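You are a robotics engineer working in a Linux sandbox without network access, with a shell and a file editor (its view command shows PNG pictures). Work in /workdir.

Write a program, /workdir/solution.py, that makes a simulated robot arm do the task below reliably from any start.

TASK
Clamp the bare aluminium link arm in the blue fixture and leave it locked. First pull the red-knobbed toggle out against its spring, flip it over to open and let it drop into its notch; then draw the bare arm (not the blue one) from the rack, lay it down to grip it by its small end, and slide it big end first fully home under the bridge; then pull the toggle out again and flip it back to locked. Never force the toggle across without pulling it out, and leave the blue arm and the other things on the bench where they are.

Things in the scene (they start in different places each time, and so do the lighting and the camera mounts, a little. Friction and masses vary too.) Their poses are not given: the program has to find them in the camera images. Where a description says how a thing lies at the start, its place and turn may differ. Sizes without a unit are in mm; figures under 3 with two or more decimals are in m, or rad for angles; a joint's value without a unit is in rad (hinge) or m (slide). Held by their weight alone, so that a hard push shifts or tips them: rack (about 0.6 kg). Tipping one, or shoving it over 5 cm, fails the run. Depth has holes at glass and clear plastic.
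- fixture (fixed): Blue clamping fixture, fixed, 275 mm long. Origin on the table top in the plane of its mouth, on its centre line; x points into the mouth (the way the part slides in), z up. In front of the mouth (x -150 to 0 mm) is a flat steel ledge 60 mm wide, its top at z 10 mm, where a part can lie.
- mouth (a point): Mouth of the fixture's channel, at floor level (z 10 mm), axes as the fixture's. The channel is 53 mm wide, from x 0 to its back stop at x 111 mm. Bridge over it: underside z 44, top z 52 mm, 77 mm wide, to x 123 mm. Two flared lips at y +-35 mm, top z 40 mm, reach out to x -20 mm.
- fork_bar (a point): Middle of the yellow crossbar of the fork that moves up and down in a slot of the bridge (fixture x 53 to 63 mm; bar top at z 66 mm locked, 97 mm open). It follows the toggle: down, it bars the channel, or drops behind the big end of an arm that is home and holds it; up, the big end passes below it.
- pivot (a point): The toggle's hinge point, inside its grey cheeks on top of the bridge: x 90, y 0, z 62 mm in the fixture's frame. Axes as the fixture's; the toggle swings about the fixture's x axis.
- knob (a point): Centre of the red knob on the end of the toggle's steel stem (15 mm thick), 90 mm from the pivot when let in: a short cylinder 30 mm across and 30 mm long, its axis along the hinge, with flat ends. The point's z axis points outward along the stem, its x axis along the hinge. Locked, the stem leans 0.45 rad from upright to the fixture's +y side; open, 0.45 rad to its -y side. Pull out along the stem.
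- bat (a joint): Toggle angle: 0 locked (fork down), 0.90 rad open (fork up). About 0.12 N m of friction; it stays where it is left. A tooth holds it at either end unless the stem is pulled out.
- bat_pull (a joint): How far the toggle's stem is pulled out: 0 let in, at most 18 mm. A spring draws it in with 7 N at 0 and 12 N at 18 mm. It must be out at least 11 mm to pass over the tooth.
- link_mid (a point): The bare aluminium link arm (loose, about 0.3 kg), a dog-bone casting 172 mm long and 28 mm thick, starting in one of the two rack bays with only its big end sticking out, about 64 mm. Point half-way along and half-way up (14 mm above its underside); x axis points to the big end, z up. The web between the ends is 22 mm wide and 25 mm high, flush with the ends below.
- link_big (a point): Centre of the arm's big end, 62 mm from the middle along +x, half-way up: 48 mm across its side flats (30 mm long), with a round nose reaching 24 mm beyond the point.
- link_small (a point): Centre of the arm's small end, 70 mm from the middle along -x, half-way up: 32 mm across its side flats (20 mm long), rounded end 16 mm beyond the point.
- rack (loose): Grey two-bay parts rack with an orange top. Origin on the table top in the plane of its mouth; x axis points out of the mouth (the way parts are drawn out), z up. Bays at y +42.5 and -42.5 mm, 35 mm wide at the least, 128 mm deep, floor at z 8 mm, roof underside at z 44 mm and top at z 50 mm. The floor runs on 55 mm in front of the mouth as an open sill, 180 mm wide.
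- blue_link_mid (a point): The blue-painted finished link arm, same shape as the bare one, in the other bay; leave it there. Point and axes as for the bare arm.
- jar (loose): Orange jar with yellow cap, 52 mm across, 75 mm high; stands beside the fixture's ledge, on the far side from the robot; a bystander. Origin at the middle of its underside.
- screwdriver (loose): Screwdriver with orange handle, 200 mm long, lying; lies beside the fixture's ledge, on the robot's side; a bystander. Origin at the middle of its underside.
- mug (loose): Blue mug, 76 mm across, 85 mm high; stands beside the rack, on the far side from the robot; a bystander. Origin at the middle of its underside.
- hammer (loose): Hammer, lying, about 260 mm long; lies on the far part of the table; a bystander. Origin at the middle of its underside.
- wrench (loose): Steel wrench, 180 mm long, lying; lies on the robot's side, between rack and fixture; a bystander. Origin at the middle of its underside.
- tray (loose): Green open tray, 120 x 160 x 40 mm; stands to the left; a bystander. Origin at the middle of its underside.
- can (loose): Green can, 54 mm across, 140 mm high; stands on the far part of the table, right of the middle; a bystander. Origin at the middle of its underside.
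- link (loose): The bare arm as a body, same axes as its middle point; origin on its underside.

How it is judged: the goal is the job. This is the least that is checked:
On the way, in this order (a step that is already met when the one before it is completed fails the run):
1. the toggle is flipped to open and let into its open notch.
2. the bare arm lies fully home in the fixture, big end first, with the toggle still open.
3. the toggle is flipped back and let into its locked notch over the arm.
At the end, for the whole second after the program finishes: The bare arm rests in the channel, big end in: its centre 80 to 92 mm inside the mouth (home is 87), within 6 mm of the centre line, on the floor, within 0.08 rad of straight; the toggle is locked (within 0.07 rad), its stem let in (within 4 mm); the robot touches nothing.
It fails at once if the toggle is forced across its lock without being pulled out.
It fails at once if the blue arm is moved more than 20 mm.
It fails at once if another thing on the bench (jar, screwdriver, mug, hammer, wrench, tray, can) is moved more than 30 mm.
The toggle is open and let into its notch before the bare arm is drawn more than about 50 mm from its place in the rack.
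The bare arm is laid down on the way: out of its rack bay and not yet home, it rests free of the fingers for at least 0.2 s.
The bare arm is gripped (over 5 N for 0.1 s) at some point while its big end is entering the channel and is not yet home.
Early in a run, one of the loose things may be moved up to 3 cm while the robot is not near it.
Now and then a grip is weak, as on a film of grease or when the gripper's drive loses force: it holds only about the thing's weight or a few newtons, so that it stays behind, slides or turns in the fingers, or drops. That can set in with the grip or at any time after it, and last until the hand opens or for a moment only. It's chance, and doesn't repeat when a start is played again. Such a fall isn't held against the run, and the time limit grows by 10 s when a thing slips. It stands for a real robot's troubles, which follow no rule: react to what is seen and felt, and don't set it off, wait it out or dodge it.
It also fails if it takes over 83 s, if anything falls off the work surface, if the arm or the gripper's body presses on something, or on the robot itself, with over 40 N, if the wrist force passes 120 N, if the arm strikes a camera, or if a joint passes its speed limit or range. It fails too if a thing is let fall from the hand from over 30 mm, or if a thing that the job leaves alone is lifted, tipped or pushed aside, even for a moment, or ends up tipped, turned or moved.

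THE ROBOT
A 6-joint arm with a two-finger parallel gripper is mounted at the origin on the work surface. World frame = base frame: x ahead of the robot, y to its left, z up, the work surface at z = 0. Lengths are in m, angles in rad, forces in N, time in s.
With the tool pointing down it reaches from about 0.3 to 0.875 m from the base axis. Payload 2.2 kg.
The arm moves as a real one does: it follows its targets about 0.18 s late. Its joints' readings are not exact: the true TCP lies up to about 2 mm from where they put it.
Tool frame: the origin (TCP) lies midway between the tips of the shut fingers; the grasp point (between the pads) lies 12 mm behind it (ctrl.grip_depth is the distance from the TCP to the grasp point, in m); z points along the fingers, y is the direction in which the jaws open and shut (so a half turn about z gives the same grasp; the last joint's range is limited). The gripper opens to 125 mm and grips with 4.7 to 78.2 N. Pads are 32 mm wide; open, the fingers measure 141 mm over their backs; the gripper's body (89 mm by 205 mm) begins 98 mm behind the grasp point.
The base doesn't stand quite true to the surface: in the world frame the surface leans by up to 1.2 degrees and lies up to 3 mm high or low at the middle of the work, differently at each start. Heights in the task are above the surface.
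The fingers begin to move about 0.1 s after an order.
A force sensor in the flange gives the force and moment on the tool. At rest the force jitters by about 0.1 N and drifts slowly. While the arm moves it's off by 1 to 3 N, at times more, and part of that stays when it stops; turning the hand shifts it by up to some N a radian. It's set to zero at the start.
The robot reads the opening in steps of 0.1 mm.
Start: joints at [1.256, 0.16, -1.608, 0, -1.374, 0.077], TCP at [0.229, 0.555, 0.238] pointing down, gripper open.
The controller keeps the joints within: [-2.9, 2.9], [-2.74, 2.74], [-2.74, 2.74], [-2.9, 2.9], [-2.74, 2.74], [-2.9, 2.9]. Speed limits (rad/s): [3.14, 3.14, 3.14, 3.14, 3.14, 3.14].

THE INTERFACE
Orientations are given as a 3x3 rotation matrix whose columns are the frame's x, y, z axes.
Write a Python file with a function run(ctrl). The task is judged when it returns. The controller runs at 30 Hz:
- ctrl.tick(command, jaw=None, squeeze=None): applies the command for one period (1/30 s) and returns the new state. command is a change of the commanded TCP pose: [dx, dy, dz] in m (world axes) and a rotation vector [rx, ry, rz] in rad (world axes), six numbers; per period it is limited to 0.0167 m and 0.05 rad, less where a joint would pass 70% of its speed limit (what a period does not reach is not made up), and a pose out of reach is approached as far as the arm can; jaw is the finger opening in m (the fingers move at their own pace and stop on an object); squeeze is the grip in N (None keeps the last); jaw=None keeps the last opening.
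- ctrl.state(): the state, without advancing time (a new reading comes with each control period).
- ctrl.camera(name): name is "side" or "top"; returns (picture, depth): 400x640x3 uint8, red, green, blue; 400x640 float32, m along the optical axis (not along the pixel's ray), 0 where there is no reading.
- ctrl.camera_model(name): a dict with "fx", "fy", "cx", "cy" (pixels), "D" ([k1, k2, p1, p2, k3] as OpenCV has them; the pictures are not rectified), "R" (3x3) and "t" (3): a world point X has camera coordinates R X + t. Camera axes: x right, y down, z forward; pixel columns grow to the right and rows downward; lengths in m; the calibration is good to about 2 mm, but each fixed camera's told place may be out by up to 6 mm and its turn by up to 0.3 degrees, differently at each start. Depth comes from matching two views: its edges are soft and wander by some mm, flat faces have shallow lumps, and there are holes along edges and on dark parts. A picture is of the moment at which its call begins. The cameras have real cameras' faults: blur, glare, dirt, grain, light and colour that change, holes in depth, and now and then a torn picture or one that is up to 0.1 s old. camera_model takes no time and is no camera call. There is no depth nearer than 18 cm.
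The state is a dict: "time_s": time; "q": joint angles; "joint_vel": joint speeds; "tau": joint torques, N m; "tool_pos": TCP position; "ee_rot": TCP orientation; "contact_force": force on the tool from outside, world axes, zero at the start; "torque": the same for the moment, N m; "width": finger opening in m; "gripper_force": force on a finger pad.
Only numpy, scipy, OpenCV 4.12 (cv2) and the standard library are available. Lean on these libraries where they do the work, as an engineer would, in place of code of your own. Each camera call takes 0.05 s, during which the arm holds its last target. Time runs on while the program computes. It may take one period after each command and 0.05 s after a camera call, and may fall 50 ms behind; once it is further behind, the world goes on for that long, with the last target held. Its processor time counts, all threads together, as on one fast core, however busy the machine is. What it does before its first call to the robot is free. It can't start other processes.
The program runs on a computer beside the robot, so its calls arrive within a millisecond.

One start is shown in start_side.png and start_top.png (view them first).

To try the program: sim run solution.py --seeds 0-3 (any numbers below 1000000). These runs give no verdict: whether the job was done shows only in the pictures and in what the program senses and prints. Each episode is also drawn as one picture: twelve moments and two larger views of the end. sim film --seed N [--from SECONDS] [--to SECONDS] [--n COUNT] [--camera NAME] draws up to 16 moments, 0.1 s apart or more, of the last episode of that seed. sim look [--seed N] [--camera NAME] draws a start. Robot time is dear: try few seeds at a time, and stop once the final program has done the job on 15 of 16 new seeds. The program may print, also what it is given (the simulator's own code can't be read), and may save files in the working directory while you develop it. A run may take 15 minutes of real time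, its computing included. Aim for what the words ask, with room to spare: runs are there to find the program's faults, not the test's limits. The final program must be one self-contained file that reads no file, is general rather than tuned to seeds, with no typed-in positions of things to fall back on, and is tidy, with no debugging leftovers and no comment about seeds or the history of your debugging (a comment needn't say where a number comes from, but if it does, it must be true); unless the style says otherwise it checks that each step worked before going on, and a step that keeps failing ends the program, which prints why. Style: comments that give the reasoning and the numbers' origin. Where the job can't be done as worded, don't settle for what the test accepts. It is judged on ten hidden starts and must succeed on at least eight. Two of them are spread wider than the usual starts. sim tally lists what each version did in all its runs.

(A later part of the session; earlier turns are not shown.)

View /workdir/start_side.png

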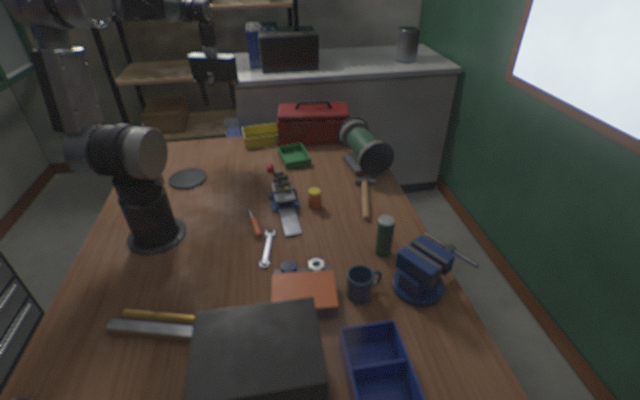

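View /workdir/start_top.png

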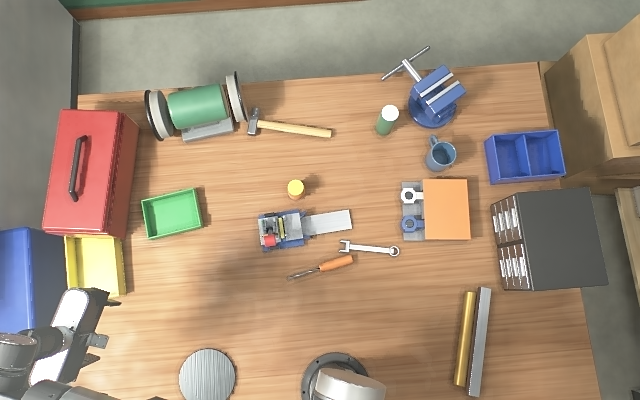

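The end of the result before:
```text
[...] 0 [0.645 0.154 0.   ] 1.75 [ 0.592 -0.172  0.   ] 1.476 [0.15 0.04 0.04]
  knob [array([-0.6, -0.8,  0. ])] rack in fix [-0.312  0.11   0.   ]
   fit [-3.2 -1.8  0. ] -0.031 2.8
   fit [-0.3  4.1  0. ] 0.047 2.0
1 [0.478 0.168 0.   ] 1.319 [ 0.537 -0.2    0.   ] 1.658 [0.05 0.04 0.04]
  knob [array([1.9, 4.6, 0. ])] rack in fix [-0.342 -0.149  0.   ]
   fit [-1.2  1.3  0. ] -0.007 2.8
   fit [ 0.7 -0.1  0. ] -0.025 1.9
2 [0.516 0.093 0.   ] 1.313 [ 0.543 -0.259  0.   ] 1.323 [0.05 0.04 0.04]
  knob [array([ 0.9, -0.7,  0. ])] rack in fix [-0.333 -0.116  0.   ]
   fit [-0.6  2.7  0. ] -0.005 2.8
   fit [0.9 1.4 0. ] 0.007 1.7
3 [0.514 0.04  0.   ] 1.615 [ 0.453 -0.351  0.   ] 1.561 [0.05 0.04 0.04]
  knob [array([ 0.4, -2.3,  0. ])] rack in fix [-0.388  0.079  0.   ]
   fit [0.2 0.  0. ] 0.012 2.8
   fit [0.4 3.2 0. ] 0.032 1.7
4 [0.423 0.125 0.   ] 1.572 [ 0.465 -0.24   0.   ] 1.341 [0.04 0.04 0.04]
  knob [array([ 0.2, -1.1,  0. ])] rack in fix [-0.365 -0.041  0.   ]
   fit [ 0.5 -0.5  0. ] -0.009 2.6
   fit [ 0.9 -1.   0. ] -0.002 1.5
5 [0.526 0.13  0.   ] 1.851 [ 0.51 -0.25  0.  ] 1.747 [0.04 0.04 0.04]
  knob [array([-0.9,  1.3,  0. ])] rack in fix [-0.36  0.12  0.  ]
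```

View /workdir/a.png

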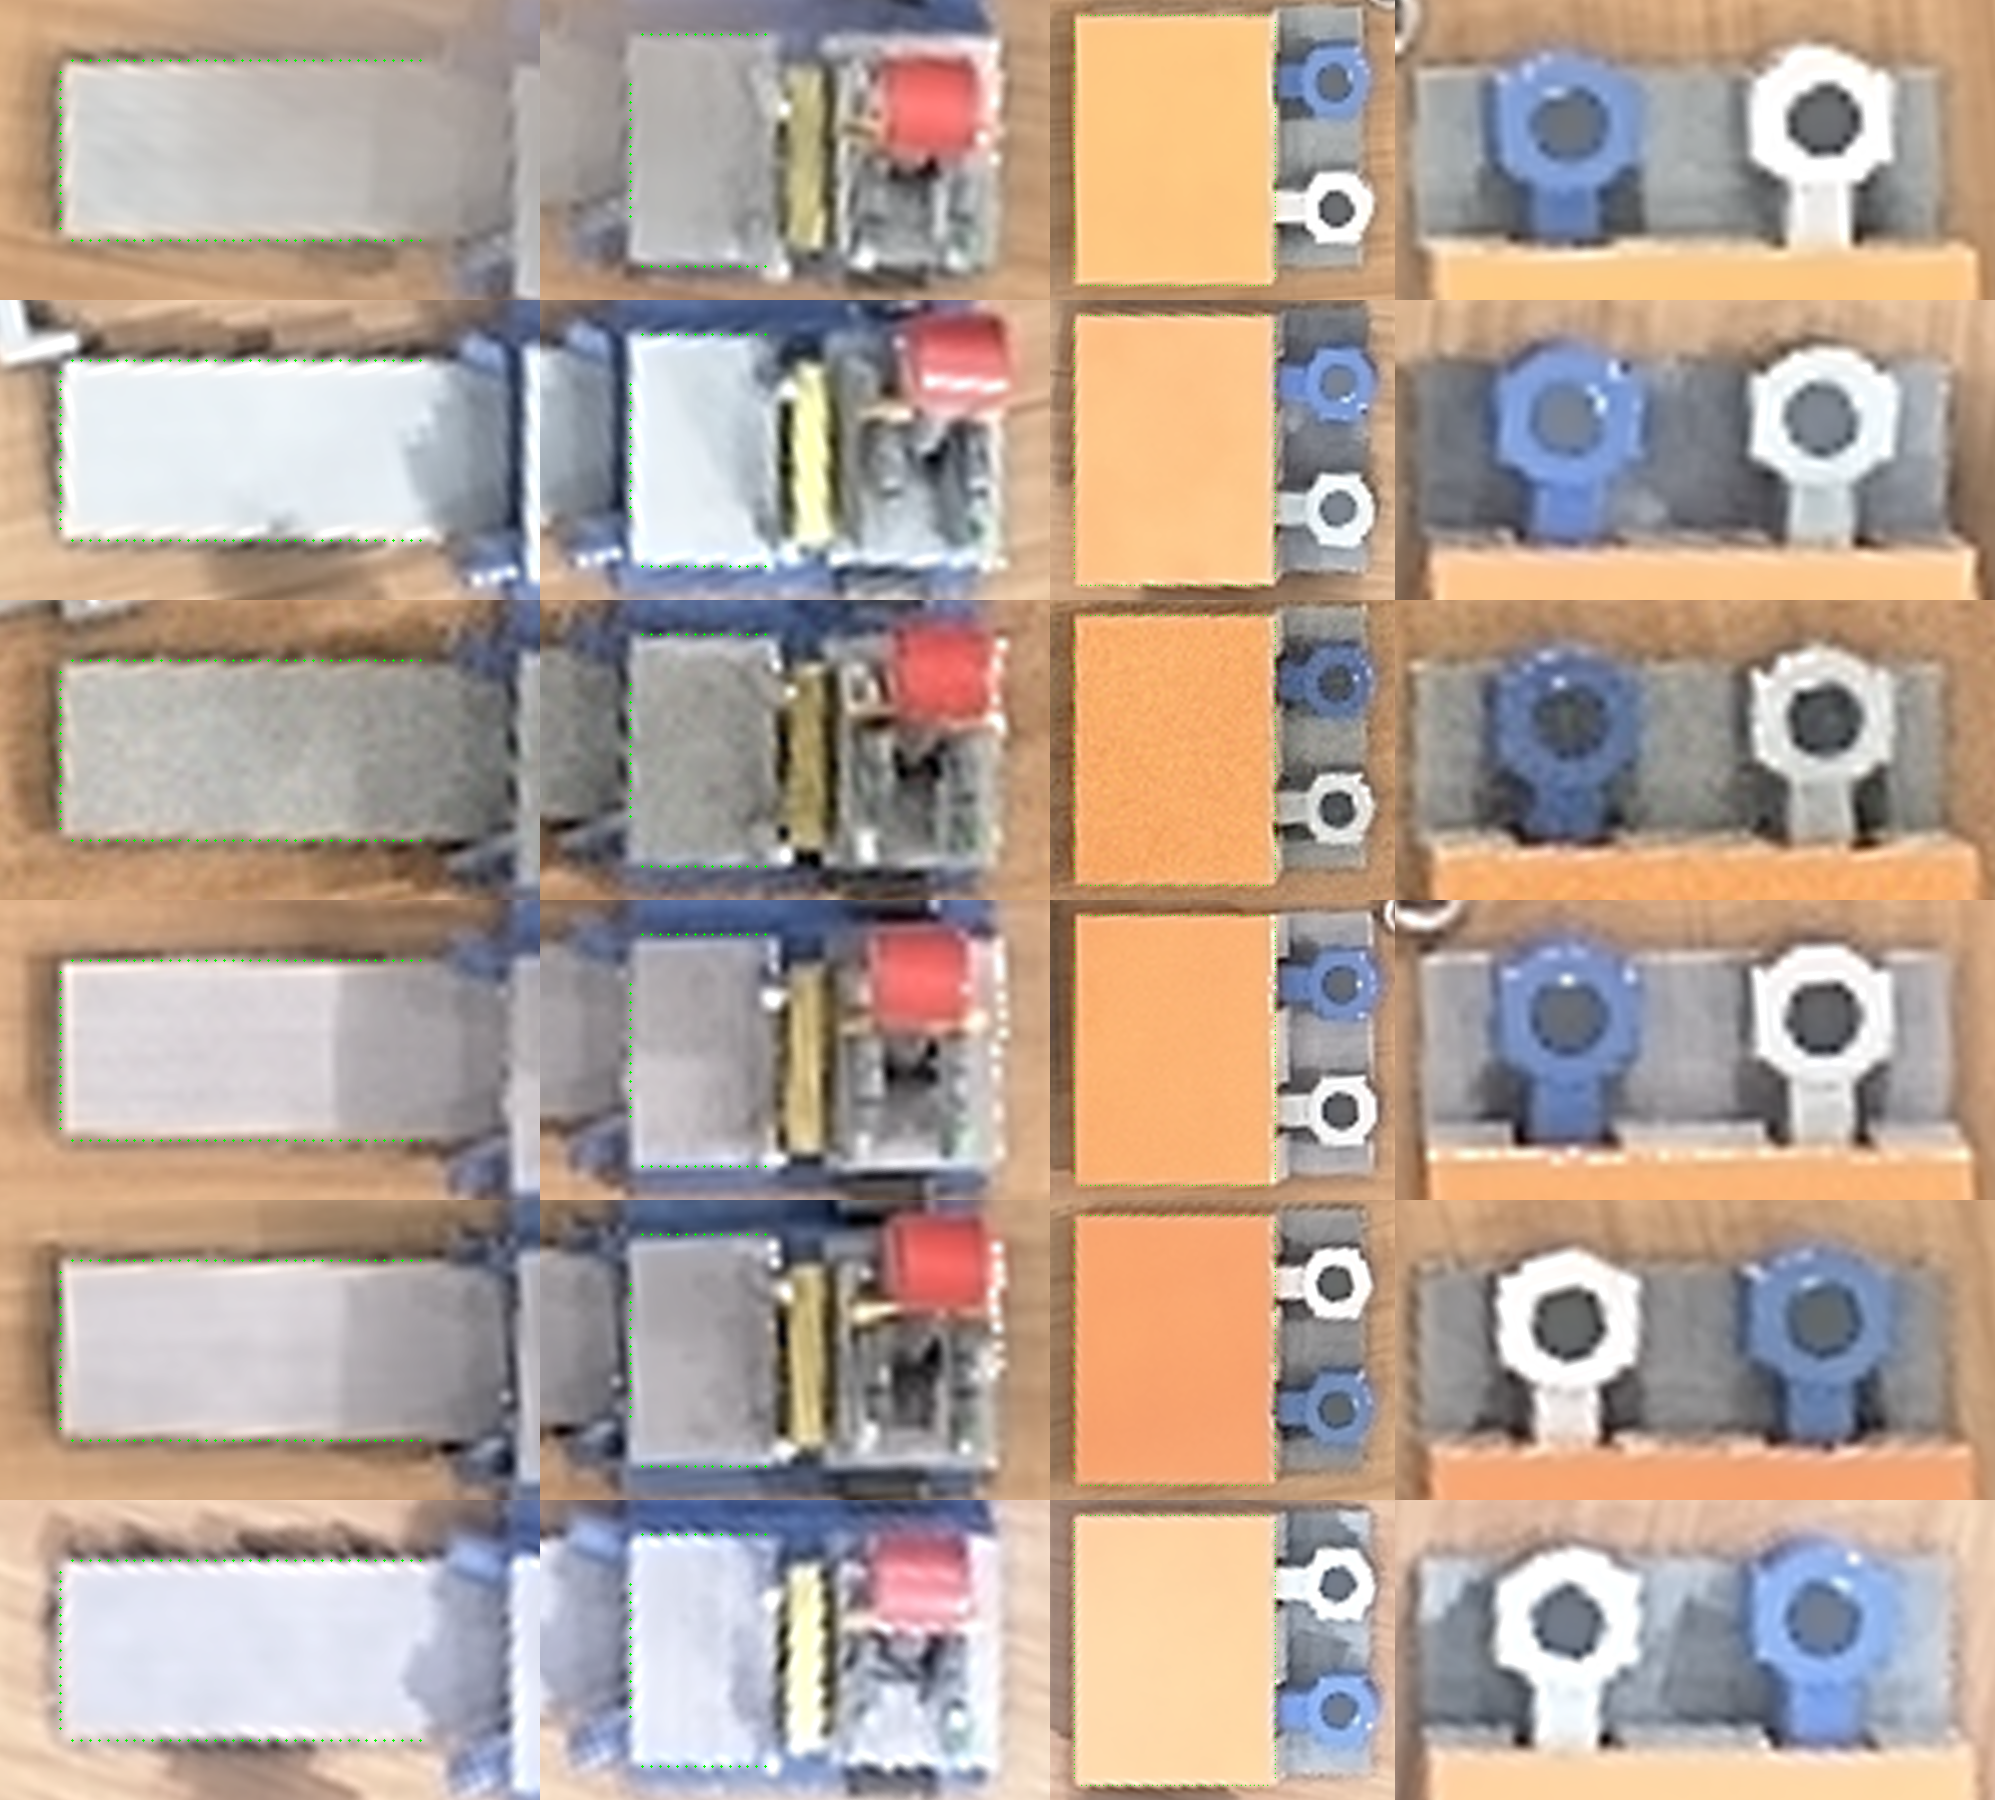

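```bash
cd /workdir; cat > logw.py <<'E'

class _Log:
    def __init__(s,c): s.c=c; s.rows=[]; s.pics=[]; s.grip_depth=c.grip_depth
    def state(s): return s.c.state()
    def camera_model(s,n): return s.c.camera_model(n)
    def camera(s,n):
        r=s.c.camera(n); s.pics.append(r); return r
    def tick(s,cmd,jaw=None,squeeze=None):
        st=s.c.tick(cmd,jaw=jaw,squeeze=squeeze); s.rows.append((np.array(cmd),jaw,squeeze,st)); return st
_run=run
def run(ctrl):
    import pickle
    L=_Log(ctrl); m=ctrl.camera_model('top')
    try: _run(L)
    finally:
        k='%05d'%(abs(m['t'][0])*1e6%1e5); print('log',k)
        pickle.dump({'rows':L.rows,'top':L.pics,'top_m':m},open('/workdir/data/log_%s.pkl'%k,'wb'))
E
cat > e1b.py <<'E'

DOWN=np.diag([1.,-1,-1])
def run(ctrl):
    cam=Camera(ctrl); v=cam.look(5); F=cam.bench@v.find_fixture()
    s=ctrl.state(); C=Frame(s['tool_pos'],s['ee_rot']); S=[s]
    def tick(T,jaw=None,sq=None):
        d=np.r_[T.p-C.p,Rotation.from_matrix(T.R@C.R.T).as_rotvec()]; C.p,C.R=T.p.copy(),T.R.copy(); S[0]=ctrl.tick(d,jaw,sq)
    def show(n):
        s=S[0]; print(n,round(s['time_s'],2),(F.inv()(s['tool_pos'])*1e3).round(2),'err',(F.R.T@(s['tool_pos']-C.p)*1e3).round(2),(Rotation.from_matrix(s['ee_rot']@C.R.T).as_rotvec()*1e3).round(1),'F',(F.R.T@s['contact_force']).round(1),(F.R.T@s['torque']).round(2),round(s['width']*1e3,1),round(s['gripper_force'],1))
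    def move(T,dur,jaw=None):
        A=Frame(C.p,C.R); r=Rotation.from_matrix(T.R@A.R.T).as_rotvec(); n=int(dur*30)
        for i in range(1,n+1):
            u=(1-np.cos(np.pi*i/n))/2; tick(Frame(A.p+u*(T.p-A.p),Rotation.from_rotvec(u*r).as_matrix()@A.R),jaw)
    def hold(n,name,k=3,jaw=None,sq=None):
        for i in range(n):
            tick(C,jaw,sq)
            if i%k==0: show(name)
    show('start')
    move(F@Frame((-.08,0,.23),DOWN),2,0.02); hold(24,'above'); print(S[0]['q'])
    move(F@Frame((-.08,0,.035),DOWN),1.2); hold(24,'low')
    f0=S[0]['contact_force']
    for i in range(90):
        tick(C.shifted([0,0,-.0005]))
        if i%4==0 or (S[0]['contact_force']-f0)[2]>1: show('down')
        if (S[0]['contact_force']-f0)[2]>4: break
    hold(12,'touch',1)
    z=F.inv()(S[0]['tool_pos'])[2]
    move(C.shifted([0,0,.012]),.4); hold(24,'open',2,0.105)
    move(C.shifted([0,0,z-.006-F.inv()(S[0]['tool_pos'])[2]]),.6); hold(15,'side')
    hold(30,'close',2,0.05,8)
    for d in (.004,-.008):
        for i in range(20):
            tick(C.shifted(F.R[:,1]*d/20))
            if i%3==0: show('slide')
            if np.linalg.norm(S[0]['contact_force'])>30: break
        hold(10,'held')
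    hold(15,'open',5,0.105)
    move(C.shifted([0,0,.1]),1)
E
cat vis.py e1b.py logw.py > e1.py; sim run e1.py --seeds 0
```

```text
seed 0: ran (16.42 s, 0.13 s of it while the program computed)
  peaks (forces smoothed over 0.04 s; joint_speed as a share of its limit): {'wrist_N': 20.02, 'joint_speed': 0.44}
  printed:
       fit [-0.2  2.5  0. ] -0.018 2.9
    start 0.38 [467.64 339.9  216.28] err [0. 0. 0.] [0. 0. 0.] F [-0.3  0.  -0. ] [-0.01  0.01  0.  ] 125.0 0.0
    above 2.42 [-68.07   4.69 232.78] err [11.93  4.69  2.78] [  7.3   2.9 -13.4] F [-0.6  1.7 -0.2] [0.03 0.14 0.  ] 20.0 0.0
    above 2.52 [-73.74   0.77 233.27] err [6.26 0.77 3.27] [ 8.4  3.  -6. ] F [-0.7  2.6 -0.4] [0.06 0.12 0.  ] 20.0 0.0
    above 2.62 [-74.22  -1.17 234.63] err [ 5.78 -1.17  4.63] [ 9.8  1.5 -1.1] F [ 0.3  2.4 -0.1] [ 0.09  0.03 -0.  ] 20.0 0.0
    above 2.72 [-74.11  -2.04 235.48] err [ 5.89 -2.04  5.48] [10.2  0.4  1.1] F [ 0.9  2.5 -0.4] [0.11 0.02 0.01] 20.0 0.0
    above 2.82 [-74.12  -2.37 235.64] err [ 5.88 -2.37  5.64] [10.3  0.2  1.8] F [ 0.1  2.6 -0.3] [0.11 0.03 0.  ] 20.0 0.0
    above 2.92 [-74.36  -2.54 235.59] err [ 5.64 -2.54  5.59] [10.3  0.3  1.6] F [ 0.4  2.5 -0.3] [0.11 0.03 0.  ] 20.0 0.0
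    above 3.02 [-74.68  -2.66 235.55] err [ 5.32 -2.66  5.55] [10.3  0.3  1.2] F [-0.   2.9  0.2] [ 0.1   0.03 -0.  ] 20.0 0.0
    above 3.12 [-74.91  -2.72 235.53] err [ 5.09 -2.72  5.53] [10.3  0.3  0.9] F [ 0.1  2.3 -0.3] [0.1  0.03 0.01] 20.0 0.0
    [ 0.17289156  0.31603245 -1.40692993  0.02288947 -1.41431467 -1.58374818]
    low 4.42 [-76.37  -1.47  47.72] err [ 3.63 -1.47 12.72] [ 9.8  3.9 -1.4] F [ 0.9  3.3 -0.7] [ 0.11  0.02 -0.  ] 20.0 0.0
    low 4.52 [-75.85  -2.12  42.68] err [ 4.15 -2.12  7.68] [10.   2.3 -0.6] F [ 0.2  2.8 -0.6] [0.12 0.03 0.01] 20.0 0.0
    low 4.62 [-75.48  -3.27  41.99] err [ 4.52 -3.27  6.99] [10.4 -0.4  0.1] F [0.  3.  0.1] [0.11 0.02 0.  ] 20.0 0.0
    low 4.72 [-75.26  -3.73  41.97] err [ 4.74 -3.73  6.97] [10.6 -1.6  0.4] F [0.4 2.8 0.3] [0.11 0.03 0.  ] 20.0 0.0
    low 4.82 [-75.18  -3.47  41.54] err [ 4.82 -3.47  6.54] [10.5 -1.2  0.6] F [ 0.3  2.8 -0. ] [0.12 0.03 0.01] 20.0 0.0
    low 4.92 [-75.17  -3.16  41.09] err [ 4.83 -3.16  6.09] [10.4 -0.5  0.6] F [0.4 2.5 0.2] [0.12 0.04 0.01] 20.0 0.0
    low 5.02 [-75.17  -3.02  40.85] err [ 4.83 -3.02  5.85] [10.3 -0.2  0.6] F [0.2 2.9 0.1] [0.12 0.03 0.01] 20.0 0.0
    low 5.12 [-75.18  -2.94  40.72] err [ 4.82 -2.94  5.72] [10.3 -0.   0.6] F [0.3 3.  0.1] [0.12 0.04 0.01] 20.0 0.0
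    down 5.22 [-75.18  -2.89  40.64] err [ 4.83 -2.9   6.14] [10.3  0.1  0.6] F [0.  2.9 0.3] [0.12 0.03 0.01] 20.0 0.0
    down 5.35 [-75.19  -3.06  40.34] err [ 4.84 -3.07  7.84] [10.3 -0.3  0.6] F [0.6 2.6 0.8] [0.11 0.03 0.01] 20.0 0.0
    down 5.48 [-75.11  -2.85  38.55] err [ 4.94 -2.86  8.05] [10.5  0.2  0.5] F [0.1 2.8 0.2] [0.11 0.03 0.01] 20.0 0.0
    down 5.62 [-75.17  -2.73  36.49] err [ 4.91 -2.75  7.98] [10.4  0.5  0.4] F [0.6 3.  0.5] [0.13 0.03 0.  ] 20.0 0.0
    down 5.75 [-75.2   -2.79  34.56] err [ 4.9  -2.81  8.06] [10.4  0.3  0.5] F [-0.1  2.4  0.3] [0.11 0.03 0.01] 20.0 0.0
    down 5.88 [-75.24  -2.8   32.6 ] err [ 4.89 -2.83  8.1 ] [10.3  0.3  0.6] F [-0.   2.5  0.7] [0.11 0.03 0.01] 20.0 0.0
    down 6.02 [-75.28  -2.8   30.62] err [ 4.87 -2.84  8.12] [10.3  0.3  0.6] F [0.7 2.6 0.3] [ 0.11  0.03 -0.  ] 20.0 0.0
    down 6.15 [-75.33  -2.81  28.63] err [ 4.85 -2.85  8.13] [10.2  0.2  0.5] F [0.4 2.5 0.3] [0.11 0.02 0.  ] 20.0 0.0
    down 6.28 [-75.29  -2.8   26.63] err [ 4.91 -2.85  8.13] [10.4  0.3  0.5] F [0.4 3.2 0. ] [0.1  0.03 0.  ] 20.0 0.0
    down 6.42 [-75.32  -2.79  24.63] err [ 4.91 -2.84  8.13] [10.4  0.3  0.5] F [ 0.5  2.9 -0. ] [0.11 0.04 0.01] 20.0 0.0
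    down 6.55 [-75.35  -2.78  22.63] err [ 4.9  -2.84  8.12] [10.3  0.3  0.6] F [-0.   3.1  0.2] [0.11 0.03 0.  ] 20.0 0.0
    down 6.68 [-75.4   -2.78  20.64] err [ 4.88 -2.85  8.13] [10.3  0.2  0.5] F [0.3 2.  0.4] [0.11 0.02 0.  ] 20.0 0.0
    down 6.82 [-75.44  -2.78  18.63] err [ 4.86 -2.85  8.13] [10.3  0.2  0.6] F [ 0.3  2.7 -0.1] [0.12 0.03 0.  ] 20.0 0.0
    down 6.95 [-75.45  -2.77  16.64] err [ 4.88 -2.85  8.13] [10.3  0.2  0.6] F [0.5 2.9 0.8] [0.11 0.03 0.01] 20.0 0.0
    down 7.08 [-75.43  -2.75  14.63] err [ 4.92 -2.84  8.12] [10.4  0.3  0.6] F [0.3 2.5 0.2] [0.11 0.03 0.01] 20.0 0.0
    down 7.22 [-75.47  -2.76  12.63] err [ 4.91 -2.85  8.13] [10.4  0.3  0.5] F [0.8 2.7 0.2] [ 0.11  0.02 -0.  ] 20.0 0.0
    down 7.35 [-75.52  -2.75  10.63] err [ 4.88 -2.85  8.13] [10.3  0.2  0.5] F [0.3 2.1 0.6] [0.11 0.04 0.01] 20.0 0.0
    down 7.48 [-75.57  -2.75   8.64] err [ 4.86 -2.85  8.14] [10.3  0.2  0.6] F [ 0.3  2.2 -0. ] [0.1  0.04 0.01] 20.0 0.0
    down 7.62 [-75.59  -2.74   6.64] err [ 4.86 -2.85  8.14] [10.3  0.2  0.6] F [0.4 2.4 0.2] [0.09 0.04 0.  ] 20.0 0.0
    down 7.75 [-75.55  -2.73   4.63] err [ 4.93 -2.84  8.12] [10.4  0.3  0.5] F [0.6 2.7 0.1] [0.09 0.03 0.  ] 20.0 0.0
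    down 7.88 [-75.6   -2.73   2.63] err [ 4.9  -2.85  8.13] [10.4  0.2  0.5] F [0.3 2.5 0.7] [0.11 0.03 0.  ] 20.0 0.0
    down 7.92 [-75.6   -2.72   2.18] err [ 4.9  -2.84  8.18] [10.3  0.3  0.5] F [ 2.4  2.5 11.3] [ 0.13 -0.28 -0.01] 20.0 7.2
    touch 7.95 [-75.61  -3.29   2.31] err [ 4.9  -3.41  8.31] [10.5 -0.8  0.6] F [0.7 2.3 1.4] [ 0.05  0.01 -0.  ] 20.0 0.0
    touch 7.98 [-75.62  -3.47   2.25] err [ 4.89 -3.59  8.25] [10.4 -0.8  0.7] F [0.7 3.9 4.9] [ 0.49  0.01 -0.  ] 20.0 1.9
    touch 8.02 [-75.62  -3.46   2.24] err [ 4.89 -3.59  8.23] [10.3 -0.8  0.6] F [0.6 4.1 7.4] [ 0.58 -0.11 -0.01] 20.0 3.0
    touch 8.05 [-75.62  -3.46   2.22] err [ 4.89 -3.59  8.22] [10.3 -0.6  0.7] F [1.4 4.3 8.9] [ 0.73 -0.13 -0.01] 20.0 4.1
    touch 8.08 [-75.62  -3.47   2.21] err [ 4.88 -3.59  8.21] [10.2 -0.5  0.7] F [1.2 4.4 9.9] [ 0.8  -0.13 -0.01] 20.0 4.4
    touch 8.12 [-75.62  -3.47   2.2 ] err [ 4.89 -3.59  8.2 ] [10.2 -0.5  0.7] F [ 1.4  4.8 10.4] [ 0.83 -0.15 -0.01] 20.0 4.6
    touch 8.15 [-75.61  -3.47   2.2 ] err [ 4.89 -3.59  8.2 ] [10.2 -0.5  0.7] F [ 1.5  4.9 10.9] [ 0.87 -0.17 -0.01] 20.0 4.9
    touch 8.18 [-75.61  -3.47   2.2 ] err [ 4.89 -3.59  8.2 ] [10.2 -0.5  0.7] F [ 1.2  4.8 11.2] [ 0.88 -0.17 -0.01] 20.0 5.2
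    touch 8.22 [-75.62  -3.47   2.19] err [ 4.89 -3.59  8.19] [10.2 -0.5  0.7] F [ 1.3  5.1 11.9] [ 0.9  -0.19 -0.  ] 20.0 5.5
    touch 8.25 [-75.62  -3.47   2.19] err [ 4.89 -3.6   8.19] [10.2 -0.5  0.7] F [ 1.2  5.  12.6] [ 0.9  -0.21 -0.01] 20.0 5.9
    touch 8.28 [-75.61  -3.47   2.19] err [ 4.89 -3.59  8.18] [10.2 -0.5  0.7] F [ 1.4  5.1 12.6] [ 0.9  -0.22 -0.01] 20.0 6.2
    touch 8.32 [-75.62  -3.47   2.18] err [ 4.88 -3.59  8.18] [10.2 -0.5  0.7] F [ 1.6  4.9 13.3] [ 0.91 -0.22 -0.01] 20.0 6.4
    open 8.75 [-75.51  -1.59   5.9 ] err [ 4.85 -1.68 -0.1 ] [10.1  2.2  0.7] F [0.4 1.8 0. ] [ 0.09  0.03 -0.  ] 20.0 0.0
    open 8.82 [-75.45  -1.83   8.33] err [ 4.91 -1.91  2.32] [10.3  1.4  0.8] F [ 0.7  2.8 -0.4] [0.11 0.02 0.  ] 20.0 0.0
    open 8.88 [-75.45  -1.89   9.62] err [ 4.9  -1.97  3.61] [10.3  1.2  0.8] F [ 0.4  2.8 -0.3] [ 0.11  0.02 -0.  ] 29.3 0.0
    open 8.95 [-75.43  -2.01  10.28] err [ 4.93 -2.1   4.28] [10.4  1.1  0.9] F [ 0.3  3.3 -0.1] [0.11 0.03 0.01] 45.5 0.0
    open 9.02 [-75.41  -2.12  10.6 ] err [ 4.95 -2.2   4.6 ] [10.4  1.1  0.9] F [0.2 2.8 0.1] [0.11 0.03 0.01] 63.4 0.0
    open 9.08 [-75.43  -2.2   10.79] err [ 4.93 -2.28  4.79] [10.4  1.1  0.7] F [ 0.1  3.3 -0. ] [0.12 0.04 0.01] 81.7 0.0
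    open 9.15 [-75.41  -2.32  10.97] err [ 4.95 -2.41  4.97] [10.4  0.9  0.7] F [ 0.1  2.8 -0.1] [0.11 0.04 0.01] 98.0 0.0
    open 9.22 [-75.41  -2.44  11.13] err [ 4.95 -2.53  5.12] [10.5  0.8  0.6] F [-0.2  3.  -0. ] [0.1  0.03 0.01] 103.3 0.0
    open 9.28 [-75.42  -2.54  11.26] err [ 4.94 -2.63  5.25] [10.5  0.6  0.5] F [0.1 2.8 0.1] [0.11 0.04 0.01] 104.5 0.0
    open 9.35 [-75.4   -2.6   11.34] err [ 4.95 -2.69  5.34] [10.5  0.5  0.5] F [ 0.1  2.6 -0. ] [0.11 0.03 0.01] 104.9 0.0
    open 9.42 [-75.42  -2.65  11.4 ] err [ 4.94 -2.73  5.4 ] [10.5  0.4  0.5] F [ 0.2  2.7 -0.1] [ 0.11  0.04 -0.  ] 105.0 0.0
    open 9.48 [-75.41  -2.67  11.44] err [ 4.95 -2.75  5.43] [10.5  0.4  0.5] F [ 0.1  2.7 -0.1] [0.11 0.03 0.  ] 105.0 0.0
    side 10.15 [-75.69  -2.86  -1.16] err [ 4.86 -2.99  8.1 ] [10.3  0.5  0.1] F [ 0.9  2.3 -0.4] [0.11 0.03 0.  ] 105.0 0.0
    side 10.25 [-75.71  -2.56  -3.07] err [ 4.84 -2.7   6.2 ] [10.2  0.9  0.3] F [0.3 3.1 0.1] [0.11 0.04 0.  ] 105.0 0.0
    side 10.35 [-75.73  -2.88  -3.31] err [ 4.81 -3.01  5.95] [10.2  0.1  0.4] F [-0.2  2.6  0.1] [0.11 0.04 0.01] 105.0 0.0
    side 10.45 [-75.73  -3.03  -3.31] err [ 4.82 -3.16  5.95] [10.3 -0.3  0.5] F [0.3 2.6 0.1] [0.1  0.03 0.  ] 105.0 0.0
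    side 10.55 [-75.74  -2.88  -3.43] err [ 4.81 -3.02  5.83] [10.3 -0.1  0.5] F [0.3 2.4 0.3] [0.11 0.04 0.01] 105.0 0.0
    close 10.65 [-75.73  -2.85  -3.47] err [ 4.82 -2.99  5.79] [10.3 -0.1  0.6] F [0.3 2.5 0.4] [0.11 0.04 0.01] 105.0 0.0
    close 10.72 [-75.74  -2.83  -3.5 ] err [ 4.81 -2.97  5.77] [10.3 -0.1  0.6] F [0.2 2.6 0.6] [0.11 0.04 0.  ] 105.0 0.0
    close 10.78 [-75.73  -2.8   -3.6 ] err [ 4.82 -2.93  5.67] [10.2  0.   0.6] F [0.  2.8 0.5] [0.11 0.02 0.  ] 95.7 0.0
    close 10.85 [-75.74  -2.69  -3.71] err [ 4.81 -2.82  5.55] [10.2  0.3  0.6] F [0.3 2.7 0.2] [0.11 0.03 0.01] 79.5 0.0
    close 10.92 [-75.81   3.46  -4.57] err [4.74 3.32 4.7 ] [ 7.9 13.9 -0.2] F [-0.6 14.7  8.7] [ 3.66  0.09 -0.09] 62.0 6.1
    close 10.98 [-75.8    4.44  -5.06] err [4.75 4.3  4.21] [ 7.5 16.  -0.7] F [ 0.2 12.   9. ] [ 3.36  0.05 -0.16] 60.0 8.1
    close 11.05 [-75.8    4.4   -5.05] err [4.75 4.27 4.22] [ 7.6 15.8 -0.8] F [ 0.5 13.5  8.8] [ 3.    0.01 -0.16] 60.0 8.2
    close 11.12 [-75.8    4.4   -5.04] err [4.75 4.27 4.23] [ 7.5 15.7 -0.7] F [-0.2 13.3  7.4] [ 3.01  0.16 -0.16] 60.0 8.0
    close 11.18 [-75.81   4.4   -5.03] err [4.74 4.27 4.23] [ 7.6 15.7 -0.9] F [ 0.4 12.9  6.6] [ 3.02  0.05 -0.16] 60.0 8.0
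    close 11.25 [-75.8    4.41  -5.04] err [4.74 4.27 4.23] [ 7.5 15.7 -0.8] F [-0.1 13.   6.6] [ 3.02  0.15 -0.17] 60.0 8.0
    close 11.32 [-75.8    4.4   -5.04] err [4.74 4.27 4.23] [ 7.6 15.7 -0.8] F [ 0.  13.4  6.7] [ 3.03  0.09 -0.16] 60.0 8.0
    close 11.38 [-75.8    4.4   -5.04] err [4.74 4.27 4.23] [ 7.6 15.7 -0.8] F [ 0.1 13.4  7.1] [ 3.03  0.09 -0.16] 60.0 8.0
    close 11.45 [-75.8    4.4   -5.04] err [4.74 4.27 4.23] [ 7.6 15.7 -0.8] F [ 0.3 13.3  7.1] [ 3.03  0.1  -0.17] 60.0 8.0
    close 11.52 [-75.8    4.4   -5.03] err [4.74 4.27 4.23] [ 7.6 15.7 -0.8] F [ 0.2 13.1  7.1] [ 3.03  0.08 -0.17] 60.0 8.0
    close 11.58 [-75.81   4.41  -5.04] err [4.74 4.27 4.23] [ 7.6 15.7 -0.8] F [-0.  13.1  6.8] [ 3.03  0.12 -0.17] 60.0 8.0
    slide 11.65 [-75.8    4.4   -5.04] err [4.74 4.07 4.23] [ 7.6 15.7 -0.8] F [ 0.4 13.1  7.1] [ 3.03  0.09 -0.16] 60.0 8.0
    slide 11.75 [-75.8    4.41  -5.04] err [4.75 3.47 4.23] [ 7.6 15.7 -0.8] F [-0.  13.   7.4] [ 3.02  0.08 -0.17] 60.0 8.0
    slide 11.85 [-75.8    4.41  -5.05] err [4.74 2.88 4.22] [ 7.5 15.4 -0.8] F [ 0.3 12.3  9.2] [ 2.87  0.06 -0.17] 60.0 8.0
    slide 11.95 [-75.81   4.42  -5.05] err [4.74 2.28 4.21] [ 7.6 14.6 -0.8] F [0.2 9.9 7.5] [ 2.47  0.11 -0.18] 60.0 8.0
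    slide 12.05 [-75.81   4.42  -5.08] err [4.74 1.69 4.18] [ 7.9 13.3 -0.8] F [0.3 9.5 6.6] [ 2.23  0.11 -0.17] 60.0 8.0
    slide 12.15 [-75.81   4.42  -5.12] err [4.73 1.08 4.14] [ 8.1 12.  -0.8] F [0.2 8.1 5.7] [ 1.98  0.13 -0.17] 60.0 8.0
    slide 12.25 [-75.82   4.41  -5.16] err [4.73 0.48 4.11] [ 8.3 10.6 -0.8] F [0.4 7.2 4.8] [ 1.72  0.13 -0.18] 60.0 8.0
    held 12.32 [-75.82   4.41  -5.18] err [4.73 0.28 4.08] [ 8.5  9.6 -0.8] F [0.4 7.1 4.2] [ 1.69  0.15 -0.18] 60.0 8.0
    held 12.42 [-75.82   4.4   -5.19] err [4.73 0.27 4.08] [ 8.8  8.1 -0.7] F [0.4 8.2 2.7] [ 1.86  0.18 -0.19] 60.0 8.0
    held 12.52 [-75.82   4.39  -5.16] err [4.73 0.26 4.1 ] [ 8.9  7.4 -0.7] F [0.2 7.4 2.3] [ 1.78  0.18 -0.19] 60.0 8.0
    held 12.62 [-75.82   4.4   -5.16] err [4.73 0.26 4.1 ] [ 8.9  7.2 -0.7] F [0.2 7.4 2.8] [ 1.77  0.17 -0.18] 60.0 8.0
    slide 12.65 [-75.82   4.4   -5.16] err [4.73 0.66 4.1 ] [ 8.9  7.2 -0.7] F [0.3 7.4 2.6] [ 1.77  0.19 -0.19] 60.0 8.0
    slide 12.75 [-75.82   4.4   -5.16] err [4.73 1.86 4.1 ] [ 8.9  7.2 -0.7] F [0.2 7.7 2.5] [ 1.77  0.18 -0.19] 60.0 8.0
    slide 12.85 [-75.82   4.4   -5.17] err [4.73 3.06 4.1 ] [ 8.9  7.4 -0.6] F [0.2 8.2 3.3] [ 1.85  0.17 -0.19] 60.0 8.0
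    slide 12.95 [-75.81   4.39  -5.19] err [4.73 4.26 4.07] [ 8.7  9.2 -0.6] F [ 0.1 11.6  5.5] [ 2.42  0.05 -0.18] 60.0 8.0
    slide 13.05 [-75.81   4.39  -5.28] err [4.74 5.46 3.99] [ 8.2 11.8 -0.5] F [ 0.1 12.8  7.4] [ 2.87  0.05 -0.17] 60.0 8.0
    slide 13.15 [-75.8    4.4   -5.37] err [4.75 6.66 3.89] [ 7.8 14.5 -0.4] F [ 0.1 14.   8.8] [ 3.34  0.04 -0.16] 60.0 8.0
    slide 13.25 [-75.8    4.39  -5.46] err [4.75 7.86 3.8 ] [ 7.3 17.2 -0.3] F [ 0.4 15.9 10.3] [ 3.83  0.04 -0.15] 60.1 8.0
    held 13.32 [-75.79   4.4   -5.52] err [4.75 8.27 3.74] [ 7.  19.  -0.2] F [-0.  16.8 11.1] [ 4.16  0.04 -0.15] 60.1 8.0
    held 13.42 [-75.79   4.38  -5.6 ] err [4.76 8.25 3.66] [ 6.6 21.4 -0.1] F [ 0.7 18.4 12.5] [ 4.56  0.03 -0.15] 60.1 8.0
    held 13.52 [-75.78   4.17  -5.63] err [4.76 8.04 3.64] [ 6.5 21.9 -0.1] F [ 1.  18.6 12.8] [ 4.61  0.03 -0.14] 60.6 8.0
    held 13.62 [-75.78   4.06  -5.63] err [4.76 7.93 3.64] [ 6.5 22.  -0.1] F [ 0.8 18.5 12.5] [ 4.61  0.03 -0.15] 60.8 8.0
    open 13.65 [-75.78   4.05  -5.62] err [4.76 7.92 3.64] [ 6.5 22.  -0.1] F [ 0.9 18.6 12.4] [ 4.6   0.03 -0.14] 60.8 8.0
    open 13.82 [-75.67  -4.37  -5.18] err [ 4.88 -0.5   4.09] [9.9 2.8 1.4] F [-0.2  3.1 -0.8] [ 0.03 -0.01  0.01] 78.0 0.0
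    open 13.98 [-75.76  -7.69  -4.03] err [ 4.78 -3.82  5.23] [10.8 -3.3  1.3] F [0.7 3.3 0.5] [ 0.14  0.01 -0.  ] 103.7 0.0
    log 23018
seed 0 drawn, picture: /workdir/pics/film_7_0.png
1 run
```

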